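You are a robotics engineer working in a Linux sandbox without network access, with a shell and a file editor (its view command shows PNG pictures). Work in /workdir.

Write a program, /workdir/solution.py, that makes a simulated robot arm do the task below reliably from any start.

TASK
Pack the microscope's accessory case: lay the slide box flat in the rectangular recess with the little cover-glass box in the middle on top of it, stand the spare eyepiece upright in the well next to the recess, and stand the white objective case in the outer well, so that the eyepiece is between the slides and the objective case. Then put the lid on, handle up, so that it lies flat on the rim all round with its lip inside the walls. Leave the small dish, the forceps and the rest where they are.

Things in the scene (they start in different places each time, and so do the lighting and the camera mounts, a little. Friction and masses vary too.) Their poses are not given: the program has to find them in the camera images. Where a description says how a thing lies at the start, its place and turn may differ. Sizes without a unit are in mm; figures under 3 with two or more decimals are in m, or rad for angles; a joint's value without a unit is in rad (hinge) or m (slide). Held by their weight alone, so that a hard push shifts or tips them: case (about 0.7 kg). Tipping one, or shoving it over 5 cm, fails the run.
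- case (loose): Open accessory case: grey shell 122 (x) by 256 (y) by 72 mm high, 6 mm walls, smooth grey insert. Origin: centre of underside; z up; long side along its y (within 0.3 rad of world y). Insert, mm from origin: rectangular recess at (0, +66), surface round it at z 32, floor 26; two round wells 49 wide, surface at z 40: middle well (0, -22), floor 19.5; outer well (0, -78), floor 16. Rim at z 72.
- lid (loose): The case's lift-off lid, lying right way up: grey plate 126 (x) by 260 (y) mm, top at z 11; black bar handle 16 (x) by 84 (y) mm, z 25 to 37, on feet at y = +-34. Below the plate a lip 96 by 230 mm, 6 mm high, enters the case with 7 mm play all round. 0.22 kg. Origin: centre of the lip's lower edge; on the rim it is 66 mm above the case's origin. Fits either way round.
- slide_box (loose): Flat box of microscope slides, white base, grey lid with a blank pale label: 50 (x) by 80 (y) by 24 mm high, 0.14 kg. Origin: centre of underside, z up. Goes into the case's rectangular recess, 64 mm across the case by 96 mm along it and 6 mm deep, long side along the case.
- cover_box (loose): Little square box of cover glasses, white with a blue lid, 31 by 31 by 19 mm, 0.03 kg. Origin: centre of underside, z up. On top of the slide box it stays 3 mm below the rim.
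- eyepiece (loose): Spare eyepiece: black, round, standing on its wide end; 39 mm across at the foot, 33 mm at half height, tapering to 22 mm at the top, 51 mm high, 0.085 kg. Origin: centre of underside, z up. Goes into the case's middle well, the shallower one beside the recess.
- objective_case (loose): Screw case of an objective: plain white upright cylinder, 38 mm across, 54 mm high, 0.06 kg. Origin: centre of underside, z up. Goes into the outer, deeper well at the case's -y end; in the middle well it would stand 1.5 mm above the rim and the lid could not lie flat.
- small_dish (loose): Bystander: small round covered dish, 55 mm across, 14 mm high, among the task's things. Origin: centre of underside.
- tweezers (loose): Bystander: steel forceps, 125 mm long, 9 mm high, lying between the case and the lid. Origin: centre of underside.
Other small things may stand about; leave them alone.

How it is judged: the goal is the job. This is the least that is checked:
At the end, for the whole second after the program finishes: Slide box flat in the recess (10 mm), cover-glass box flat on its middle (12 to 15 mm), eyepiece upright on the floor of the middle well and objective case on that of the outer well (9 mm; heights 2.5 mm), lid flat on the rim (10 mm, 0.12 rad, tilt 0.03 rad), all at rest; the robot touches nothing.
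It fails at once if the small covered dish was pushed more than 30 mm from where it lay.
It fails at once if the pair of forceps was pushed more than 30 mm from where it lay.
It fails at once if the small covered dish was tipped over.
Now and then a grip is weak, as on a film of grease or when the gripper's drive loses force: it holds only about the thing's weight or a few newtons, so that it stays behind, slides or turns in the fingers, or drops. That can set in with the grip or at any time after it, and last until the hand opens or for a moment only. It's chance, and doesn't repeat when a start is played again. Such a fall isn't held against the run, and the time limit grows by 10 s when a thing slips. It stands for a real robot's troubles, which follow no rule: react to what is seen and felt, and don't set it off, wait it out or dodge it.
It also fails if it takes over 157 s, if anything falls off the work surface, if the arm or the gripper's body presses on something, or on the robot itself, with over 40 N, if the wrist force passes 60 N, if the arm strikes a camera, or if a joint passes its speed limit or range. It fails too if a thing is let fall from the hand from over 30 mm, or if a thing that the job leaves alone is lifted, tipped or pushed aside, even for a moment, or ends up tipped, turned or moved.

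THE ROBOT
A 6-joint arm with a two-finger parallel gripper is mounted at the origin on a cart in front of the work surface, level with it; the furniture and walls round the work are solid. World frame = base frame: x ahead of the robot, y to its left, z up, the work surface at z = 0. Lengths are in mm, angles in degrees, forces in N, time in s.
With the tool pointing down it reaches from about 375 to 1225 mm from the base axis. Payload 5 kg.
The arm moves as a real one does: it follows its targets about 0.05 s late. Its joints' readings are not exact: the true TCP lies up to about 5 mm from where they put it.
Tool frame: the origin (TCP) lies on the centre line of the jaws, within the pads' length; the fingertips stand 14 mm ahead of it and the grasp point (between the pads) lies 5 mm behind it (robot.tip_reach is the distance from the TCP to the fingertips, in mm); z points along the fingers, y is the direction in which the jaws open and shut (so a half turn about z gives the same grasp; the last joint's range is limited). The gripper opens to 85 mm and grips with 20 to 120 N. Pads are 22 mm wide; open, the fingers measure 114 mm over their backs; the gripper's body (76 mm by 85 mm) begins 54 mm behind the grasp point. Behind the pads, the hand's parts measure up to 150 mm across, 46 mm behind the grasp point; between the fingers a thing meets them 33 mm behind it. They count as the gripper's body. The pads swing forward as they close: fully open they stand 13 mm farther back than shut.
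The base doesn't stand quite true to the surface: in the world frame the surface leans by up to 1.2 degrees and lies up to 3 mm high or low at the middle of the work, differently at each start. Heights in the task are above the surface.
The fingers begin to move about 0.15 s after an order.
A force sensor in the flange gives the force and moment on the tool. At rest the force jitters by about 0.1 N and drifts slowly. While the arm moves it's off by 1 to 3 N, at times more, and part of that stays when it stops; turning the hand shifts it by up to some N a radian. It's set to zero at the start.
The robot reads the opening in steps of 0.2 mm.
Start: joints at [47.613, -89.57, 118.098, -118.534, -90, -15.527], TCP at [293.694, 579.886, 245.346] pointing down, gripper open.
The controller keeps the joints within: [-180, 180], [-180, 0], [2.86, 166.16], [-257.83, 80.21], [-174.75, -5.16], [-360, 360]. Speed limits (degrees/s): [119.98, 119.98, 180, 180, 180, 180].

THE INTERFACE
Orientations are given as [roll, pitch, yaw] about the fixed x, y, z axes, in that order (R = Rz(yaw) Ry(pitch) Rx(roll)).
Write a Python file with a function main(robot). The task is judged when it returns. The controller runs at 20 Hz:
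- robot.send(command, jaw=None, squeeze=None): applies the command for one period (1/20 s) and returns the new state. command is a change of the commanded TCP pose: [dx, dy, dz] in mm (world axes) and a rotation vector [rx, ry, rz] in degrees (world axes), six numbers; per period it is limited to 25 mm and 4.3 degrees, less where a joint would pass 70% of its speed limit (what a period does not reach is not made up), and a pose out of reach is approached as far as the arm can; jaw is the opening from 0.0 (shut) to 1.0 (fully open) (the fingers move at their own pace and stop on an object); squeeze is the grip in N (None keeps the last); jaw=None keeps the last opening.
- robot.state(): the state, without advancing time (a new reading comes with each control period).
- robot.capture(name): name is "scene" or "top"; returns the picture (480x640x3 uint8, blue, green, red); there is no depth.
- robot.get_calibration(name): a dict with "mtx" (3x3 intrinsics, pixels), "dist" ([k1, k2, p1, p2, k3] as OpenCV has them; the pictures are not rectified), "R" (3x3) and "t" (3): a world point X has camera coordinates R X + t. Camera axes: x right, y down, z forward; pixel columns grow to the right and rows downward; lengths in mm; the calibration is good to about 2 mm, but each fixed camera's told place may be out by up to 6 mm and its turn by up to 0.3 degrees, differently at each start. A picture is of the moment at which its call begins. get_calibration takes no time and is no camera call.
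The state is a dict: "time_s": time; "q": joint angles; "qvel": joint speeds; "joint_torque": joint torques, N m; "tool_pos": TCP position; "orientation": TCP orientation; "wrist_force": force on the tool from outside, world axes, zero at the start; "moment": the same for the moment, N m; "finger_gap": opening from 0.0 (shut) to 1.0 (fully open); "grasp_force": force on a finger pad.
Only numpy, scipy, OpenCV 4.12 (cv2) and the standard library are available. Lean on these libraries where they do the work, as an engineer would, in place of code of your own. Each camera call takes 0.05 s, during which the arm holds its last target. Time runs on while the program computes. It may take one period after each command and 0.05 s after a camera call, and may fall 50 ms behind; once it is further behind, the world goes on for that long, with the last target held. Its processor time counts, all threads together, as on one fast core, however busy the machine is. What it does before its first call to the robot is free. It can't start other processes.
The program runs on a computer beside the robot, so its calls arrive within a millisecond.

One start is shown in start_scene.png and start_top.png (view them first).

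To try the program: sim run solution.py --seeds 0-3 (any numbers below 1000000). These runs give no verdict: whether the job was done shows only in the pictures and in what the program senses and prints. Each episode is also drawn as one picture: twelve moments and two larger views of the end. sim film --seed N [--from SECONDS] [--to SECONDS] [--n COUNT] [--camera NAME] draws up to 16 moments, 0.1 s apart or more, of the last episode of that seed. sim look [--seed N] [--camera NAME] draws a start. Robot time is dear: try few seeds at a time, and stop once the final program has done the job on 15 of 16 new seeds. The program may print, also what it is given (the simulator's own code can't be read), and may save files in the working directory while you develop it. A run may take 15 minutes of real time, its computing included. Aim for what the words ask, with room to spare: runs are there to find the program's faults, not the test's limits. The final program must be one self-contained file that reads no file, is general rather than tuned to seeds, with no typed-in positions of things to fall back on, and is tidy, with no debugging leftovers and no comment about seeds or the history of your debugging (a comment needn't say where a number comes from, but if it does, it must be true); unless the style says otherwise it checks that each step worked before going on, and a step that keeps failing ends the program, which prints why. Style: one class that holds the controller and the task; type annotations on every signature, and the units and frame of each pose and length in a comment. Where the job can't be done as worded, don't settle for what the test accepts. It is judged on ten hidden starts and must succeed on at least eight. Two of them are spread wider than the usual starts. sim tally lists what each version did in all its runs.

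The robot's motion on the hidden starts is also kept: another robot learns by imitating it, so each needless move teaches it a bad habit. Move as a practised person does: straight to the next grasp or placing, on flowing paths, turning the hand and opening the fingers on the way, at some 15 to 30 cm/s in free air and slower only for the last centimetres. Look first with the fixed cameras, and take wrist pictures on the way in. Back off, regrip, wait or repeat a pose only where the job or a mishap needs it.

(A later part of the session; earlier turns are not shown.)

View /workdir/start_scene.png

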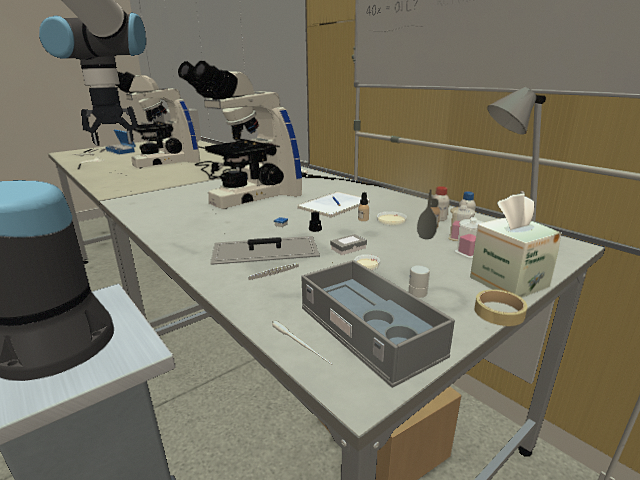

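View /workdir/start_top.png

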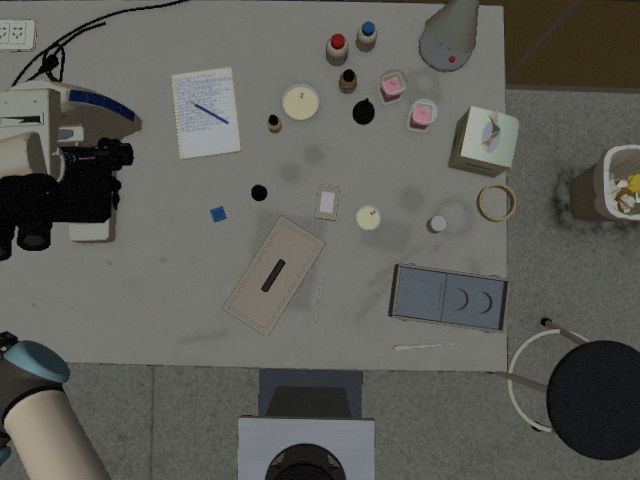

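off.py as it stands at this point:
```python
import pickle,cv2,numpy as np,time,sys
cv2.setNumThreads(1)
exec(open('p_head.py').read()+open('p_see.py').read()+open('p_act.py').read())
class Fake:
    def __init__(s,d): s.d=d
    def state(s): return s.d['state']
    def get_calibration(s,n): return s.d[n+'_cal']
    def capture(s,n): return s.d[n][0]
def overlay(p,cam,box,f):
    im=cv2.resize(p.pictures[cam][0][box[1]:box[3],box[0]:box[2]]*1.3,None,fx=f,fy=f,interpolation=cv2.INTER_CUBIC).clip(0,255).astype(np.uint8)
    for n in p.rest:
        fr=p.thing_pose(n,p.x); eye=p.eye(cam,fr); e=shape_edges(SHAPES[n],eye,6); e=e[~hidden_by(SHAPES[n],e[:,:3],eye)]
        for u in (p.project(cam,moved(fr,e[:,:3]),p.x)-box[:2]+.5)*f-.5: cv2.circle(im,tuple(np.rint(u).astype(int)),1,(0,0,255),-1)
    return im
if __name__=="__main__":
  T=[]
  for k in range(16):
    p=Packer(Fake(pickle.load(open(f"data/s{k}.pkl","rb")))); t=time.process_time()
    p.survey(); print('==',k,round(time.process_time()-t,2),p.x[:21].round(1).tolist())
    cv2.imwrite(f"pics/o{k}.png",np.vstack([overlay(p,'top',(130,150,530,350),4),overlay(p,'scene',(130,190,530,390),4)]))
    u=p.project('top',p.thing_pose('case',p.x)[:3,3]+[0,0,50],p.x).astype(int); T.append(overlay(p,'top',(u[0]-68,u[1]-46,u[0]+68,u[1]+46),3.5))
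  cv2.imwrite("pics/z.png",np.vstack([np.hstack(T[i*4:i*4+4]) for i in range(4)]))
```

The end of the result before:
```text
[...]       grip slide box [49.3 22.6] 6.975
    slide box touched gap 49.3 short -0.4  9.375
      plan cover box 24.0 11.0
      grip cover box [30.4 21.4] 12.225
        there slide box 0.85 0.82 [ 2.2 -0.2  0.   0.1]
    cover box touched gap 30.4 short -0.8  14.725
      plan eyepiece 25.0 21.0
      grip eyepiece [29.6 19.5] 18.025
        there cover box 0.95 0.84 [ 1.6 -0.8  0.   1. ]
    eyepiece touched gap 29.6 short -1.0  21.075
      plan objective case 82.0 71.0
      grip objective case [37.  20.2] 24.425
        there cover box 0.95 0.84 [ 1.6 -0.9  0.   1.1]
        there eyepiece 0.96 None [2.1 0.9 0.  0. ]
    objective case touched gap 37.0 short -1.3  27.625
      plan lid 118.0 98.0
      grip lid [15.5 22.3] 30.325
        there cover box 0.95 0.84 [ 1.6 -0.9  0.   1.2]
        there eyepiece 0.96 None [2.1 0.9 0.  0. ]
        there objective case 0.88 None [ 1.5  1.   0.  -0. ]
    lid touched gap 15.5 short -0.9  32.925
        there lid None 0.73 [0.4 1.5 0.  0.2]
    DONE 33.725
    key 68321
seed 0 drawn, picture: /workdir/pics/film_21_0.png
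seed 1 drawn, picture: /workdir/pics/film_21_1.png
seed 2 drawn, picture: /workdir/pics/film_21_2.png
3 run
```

```bash
cd /workdir; cat > rp.py <<'E'
import off,pickle,sys
from off import *
np.set_printoptions(suppress=True,linewidth=200)
d=pickle.load(open(f"data/run_{sys.argv[1]}.pkl","rb"))
last=None
for c,j,s,x in d['log']:
    if (last is None or np.abs(x-last).max()>1e-6) and s['time_s']<18: print("%.2f"%s['time_s'],x[:21].round(2),x[THING['case']].round(1),x[THING['cover box']].round(1))
    last=x
f=Fake({'state':d['shots'][0][1],'top_cal':d['cal']['top'],'scene_cal':d['cal']['scene']}); p=Packer(f)
T=[]
for t in map(float,sys.argv[2:]):
    k=min(range(0,len(d['shots']),2),key=lambda k:abs(d['shots'][k][1]['time_s']-t))
    p.x=next(x for c,j,s,x in d['log'] if s['time_s']>d['shots'][k][1]['time_s'])
    p.rest={n:0 for n in SHAPES}
    for n in JOBS:
        if n!='lid' and p.is_over(p.x[THING[n]],'case'): p.rest[n]=JOBS[n]['seat'][2]
    for n,s,i in d['shots'][k:k+2]: p.pictures[n]=(i.astype(np.float32),s['q'])
    T.append(np.hstack([overlay(p,'top',(250,170,490,330),4),overlay(p,'scene',(220,200,460,360),4)]))
cv2.imwrite("pics/z.png",np.vstack(T))
E
python3 rp.py 52136 0 12.2 14.5
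```

View /workdir/pics/z.png

```text
0.47 [ 1.53 -0.6   1.1   0.13  0.07  0.01 -4.48 -0.9   4.56 -0.15 -0.01  0.12  0.11 -0.09 -0.03  0.    0.01  0.   -3.79  0.15  0.51] [ 449.3 -199.2   15.3] [ 582.3 -181.8    2.6]
4.02 [ 6.28 -4.78 -2.94  0.   -0.04 -0.   -2.47  0.1   1.73 -0.11 -0.01 -0.04  0.18 -0.14  0.08 -0.06 -0.03  0.   -3.73  0.05  0.37] [ 450.3 -202.1   15.4] [ 583.6 -184.6    2.6]
6.32 [ 6.71 -5.27 -3.24 -0.02 -0.06  0.   -2.62  0.    1.91 -0.1  -0.01 -0.05  0.18 -0.14  0.08 -0.07 -0.03  0.   -3.56  0.04  0.36] [ 450.3 -202.    15.4] [ 583.6 -184.5    2.6]
7.47 [ 6.79 -5.67 -3.7  -0.04 -0.06  0.01 -2.72 -0.15  1.89 -0.11 -0.01 -0.04  0.18 -0.15  0.07 -0.09 -0.03  0.   -3.37  0.04  0.37] [ 450.1 -202.1   15.3] [ 583.5 -184.6    2.6]
9.97 [ 6.79 -5.67 -3.7  -0.04 -0.06  0.01 -2.72 -0.15  1.89 -0.11 -0.01 -0.04  0.18 -0.15  0.07 -0.09 -0.03  0.   -3.37  0.04  0.37] [ 450.1 -202.1   15.3] [ 583.5 -184.6    2.6]
10.12 [ 6.11 -5.23 -6.4  -0.03 -0.04 -0.03 -4.55  0.64  0.13 -0.09  0.08 -0.04  0.23 -0.13  0.06 -0.12  0.02  0.   -3.95  0.05  0.36] [ 449.6 -202.1   15.3] [ 583.5 -184.8    2.6]
12.27 [ 5.82 -5.37 -6.98 -0.04 -0.02 -0.04 -4.61  0.56  0.26 -0.09  0.08 -0.04  0.23 -0.13  0.06 -0.14  0.02  0.   -3.76  0.04  0.37] [ 449.5 -202.3   15.3] [ 583.4 -185.     2.6]
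12.47 [ 5.72 -5.49 -6.96 -0.05 -0.01 -0.03 -4.66  0.56  0.19 -0.09  0.08 -0.03  0.22 -0.13  0.06 -0.14  0.02  0.   -3.75  0.04  0.39] [ 449.3 -202.4   15.3] [ 583.3 -185.1    2.6]
12.62 [ 5.57 -5.59 -7.31 -0.06  0.   -0.04 -4.72  0.54  0.26 -0.09  0.09 -0.03  0.22 -0.13  0.06 -0.15  0.03  0.   -3.68  0.03  0.4 ] [ 449.2 -202.5   15.3] [ 583.2 -185.3    2.6]
14.93 [ 6.11 -5.71 -6.75 -0.05 -0.01 -0.06 -3.98 -0.31 -0.12 -0.14  0.06 -0.01  0.21 -0.12  0.03 -0.16  0.04  0.   -3.78  0.04  0.45] [ 450.8 -205.4   15.4] [ 586.2 -186.     0.9]
16.98 [ 6.02 -5.9  -6.89 -0.06 -0.   -0.06 -3.92 -0.37 -0.03 -0.15  0.05 -0.    0.21 -0.11  0.02 -0.17  0.04  0.   -3.75  0.04  0.45] [ 450.8 -205.5   15.4] [ 586.2 -186.1    0.9]
17.18 [ 5.95 -5.96 -6.89 -0.06  0.   -0.06 -3.95 -0.36 -0.08 -0.15  0.06 -0.    0.21 -0.11  0.02 -0.17  0.04  0.   -3.74  0.03  0.47] [ 450.7 -205.6   15.4] [ 586.2 -186.2    0.9]
17.33 [ 5.87 -6.1  -6.99 -0.07  0.01 -0.06 -3.89 -0.41 -0.02 -0.15  0.05  0.    0.21 -0.11  0.02 -0.18  0.05  0.   -3.72  0.03  0.47] [ 450.7 -205.7   15.4] [ 586.2 -186.3    0.9]
```

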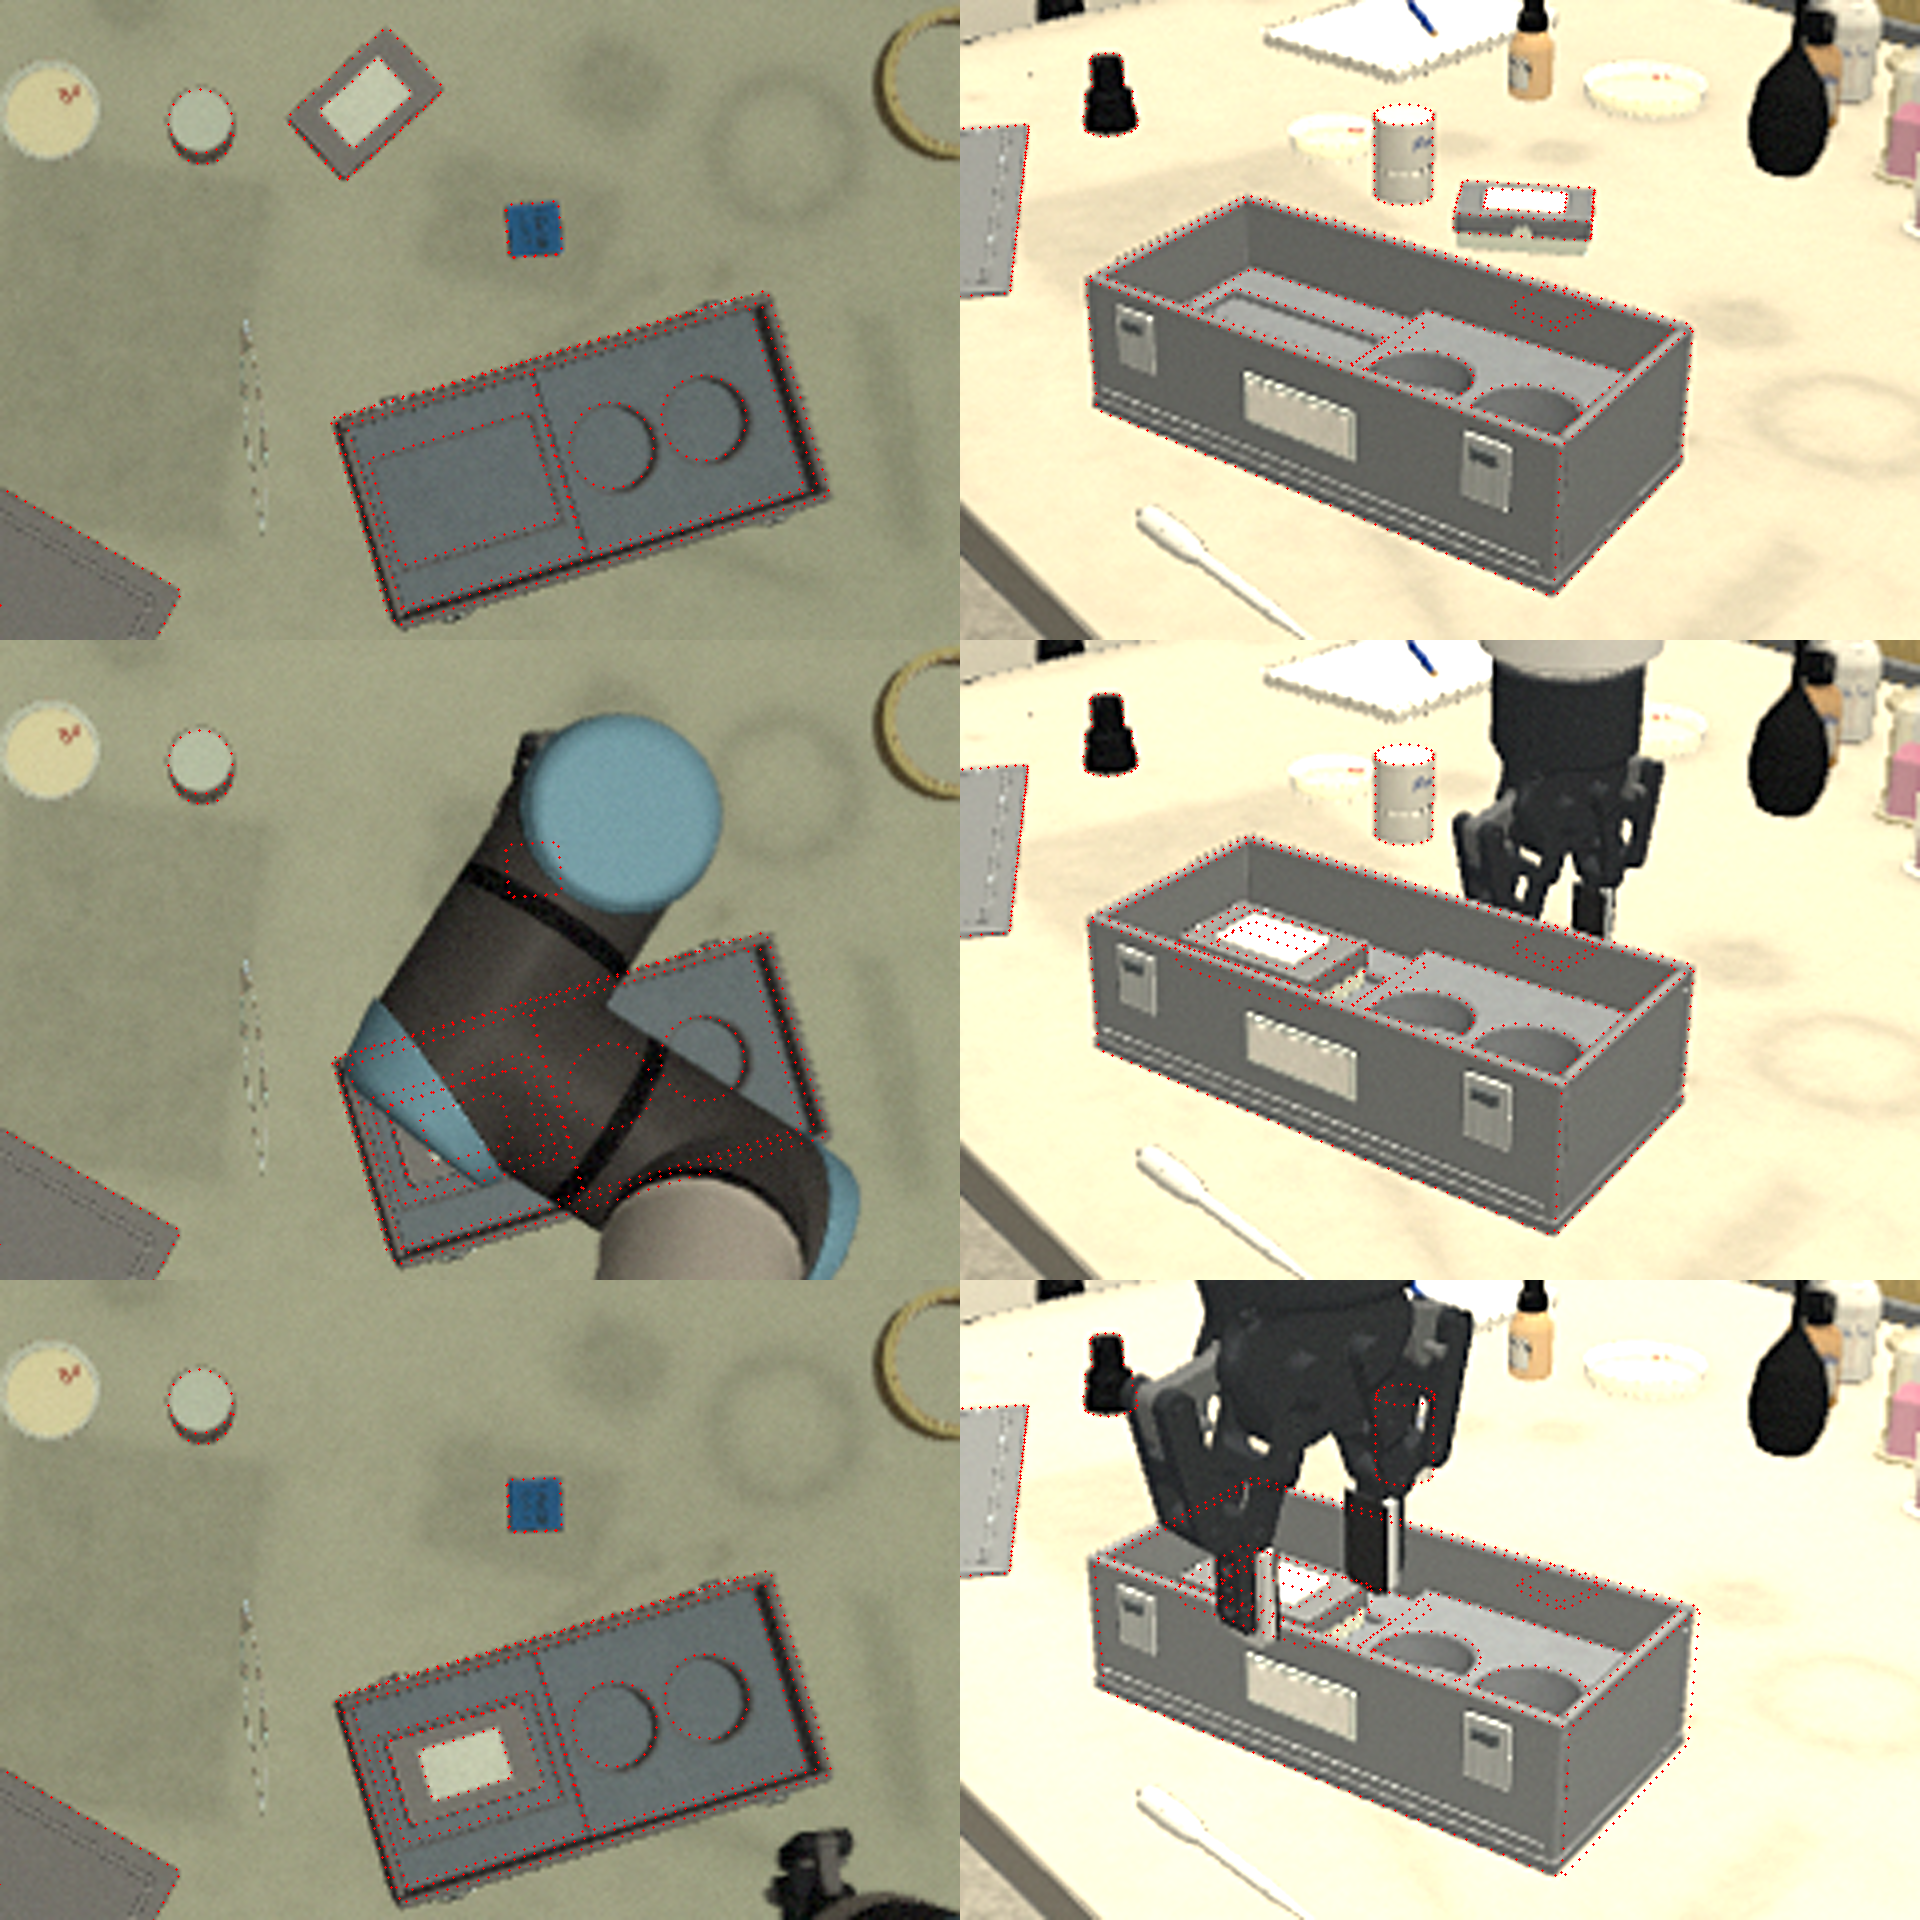

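```bash
cd /workdir; cat > cap.py <<'E'
import off,pickle,sys,glob
from off import *
from scipy.optimize import least_squares
np.set_printoptions(suppress=True,linewidth=200,precision=2)
V=[]
for f in glob.glob("data/run_*"):
    d=pickle.load(open(f,"rb")); p=Packer(Fake({'state':d['shots'][0][1],'top_cal':d['cal']['top'],'scene_cal':d['cal']['scene']})); p.x=d['x'][:len(p.x)]
    last=np.zeros(3)
    for n,s,im in d['shots'][2:]:
        if n!='top' or np.linalg.norm(s['tool_pos']-last)<20 or (s['time_s']>15 and '52136' in f): continue
        last=s['tool_pos']
        F=link_poses(s['q']+p.x[JOINTS])[4]@pose((0,0,LINKS[5][0]),(180,0,0)); eye=p.eye('top',F)
        c=p.project('top',moved(F,np.array([0,0,315.])),p.x); im=im.astype(np.float32)
        ang=np.arange(0,360,6); r=np.arange(18,40,.1); prof=sample(im,c+heading(ang)[:,None]*r[None,:,None])
        b=prof[...,0]-prof[...,2]; pts=[]
        bl=b/(prof.sum(2)+30)
        for a,pr,bb,l in zip(ang,prof,b,bl):
            k=np.argmax(l<.06)
            if k<25 or k>len(r)-25: continue
            i,o=bb[k-15],bb[k+15]
            if i-o<12: continue
            kk=k-15+np.argmax(bb[k-15:]<(i+o)/2); pts.append(c+heading(a)*r[kk])
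        # rays in wrist frame
        cal=p.calibration['top']; u=cv2.undistortPoints(np.array(pts)[:,None],cal['mtx'],cal['dist'])[:,0]
        rays=np.c_[u,np.ones(len(u))]@p.camera_pose('top',p.x)[:3,:3].T@F[:3,:3]
        V.append((eye,rays/-rays[:,2:]))
print(len(V))
def res(w,full=False):
    R,zs,zh,sl,cut=w[:5]; out=[];A=[]
    for k,(eye,ry) in enumerate(V):
        e=eye+[*w[5+2*k:7+2*k],0]
        at=lambda z:e[:2]+ry[:,:2]*(e[2]-z).reshape(-1,1)
        q=at(np.full(len(ry),310.)); sn=q[:,1]/np.hypot(*q.T)
        rr=R-cut*np.maximum(-sn,0)**2
        d=np.minimum(np.hypot(*at(np.full(len(ry),zs)).T),np.hypot(*at(zh-sl*sn).T))-rr
        out.append(d);A.append(np.degrees(np.arctan2(q[:,1],q[:,0])))
    if full: return np.concatenate(out),np.concatenate(A)
    return np.r_[np.concatenate(out),.3*w[5:]]
s=least_squares(res,np.r_[45.5,320,303,20,0,np.zeros(2*len(V))],loss='soft_l1',f_scale=.5)
print(s.x[:5]); o=s.x[5:].reshape(-1,2); print(o.mean(0),o.std(0))
d,A=res(s.x,True); print(d.std()); print(np.array([np.median(d[abs(A-a)<10]) for a in range(-170,180,20)]))
for (e,_),x in zip(V,o): print(e.round(),x)
E
OMP_NUM_THREADS=1 python3 cap.py
```

```text
42
[ 46.24 320.75 306.6   36.75   3.22]
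[-0.11  1.28] [0.68 0.31]
0.6391018536513866
[-0.02  0.   -0.24 -0.05 -0.13  0.1  -0.03  0.2  -0.11 -0.15  0.06  0.09 -0.09 -0.2  -0.17 -0.07  0.12  0.09]
[ 194. -184. 1300.] [-0.71  1.05]
[ 191. -185. 1356.] [-0.52  1.24]
[ 251.  -89. 1329.] [-0.56  1.14]
[ 117. -206. 1359.] [-0.51  1.29]
[ 251.  -89. 1310.] [-0.64  1.2 ]
[ -16. -252. 1337.] [0.3 1.5]
[ 178.  -30. 1318.] [-0.79  1.09]
[-102. -258. 1335.] [0.68 1.5 ]
[ 125.   -3. 1320.] [-0.72  1.15]
[ -66.  -72. 1346.] [0.85 1.73]
[ 199.  -43. 1280.] [-0.83  1.2 ]
[ 199.  -42. 1230.] [-0.87  1.27]
[ 140.  -74. 1278.] [-0.9   0.94]
[ 137.  -73. 1332.] [-0.79  1.13]
[ 337.  -84. 1306.] [-0.58  0.71]
[ -45. -161. 1336.] [0.42 1.68]
[ 338.  -84. 1286.] [-0.58  0.76]
[  77. -139. 1313.] [-0.57  1.32]
[ 268.    9. 1294.] [-0.65  0.8 ]
[ 240. -221. 1312.] [-1.08  0.85]
[ 212.   62. 1298.] [-0.67  0.83]
[-189. -212. 1322.] [0.9  1.76]
[-189. -211. 1248.] [1.15 1.61]
[-191. -216. 1322.] [1.02 1.79]
[ 288.  -11. 1257.] [-0.64  0.87]
[ 288.  -10. 1207.] [-0.51  0.82]
[ 105. -137. 1269.] [-0.56  1.1 ]
[ 103. -142. 1349.] [-0.58  1.51]
[-142. -159. 1323.] [0.82 1.64]
[ 257. -177. 1353.] [-0.69  1.16]
[-144. -161. 1303.] [0.89 1.57]
[  43. -213. 1335.] [-0.23  1.73]
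[  43. -211. 1273.] [-0.1   1.24]
[ -99. -244. 1330.] [0.62 1.73]
[-193. -303. 1314.] [0.61 1.37]
[ 275.  -32. 1340.] [-0.31  1.04]
[-169. -223. 1268.] [1.01 1.32]
[   1. -191. 1278.] [-0.39  1.52]
[  -0. -190. 1332.] [-0.07  1.57]
[-128.  -41. 1303.] [0.67 1.19]
[ -86. -179. 1336.] [0.5  1.54]
[-255. -192. 1205.] [0.82 1.25]
```

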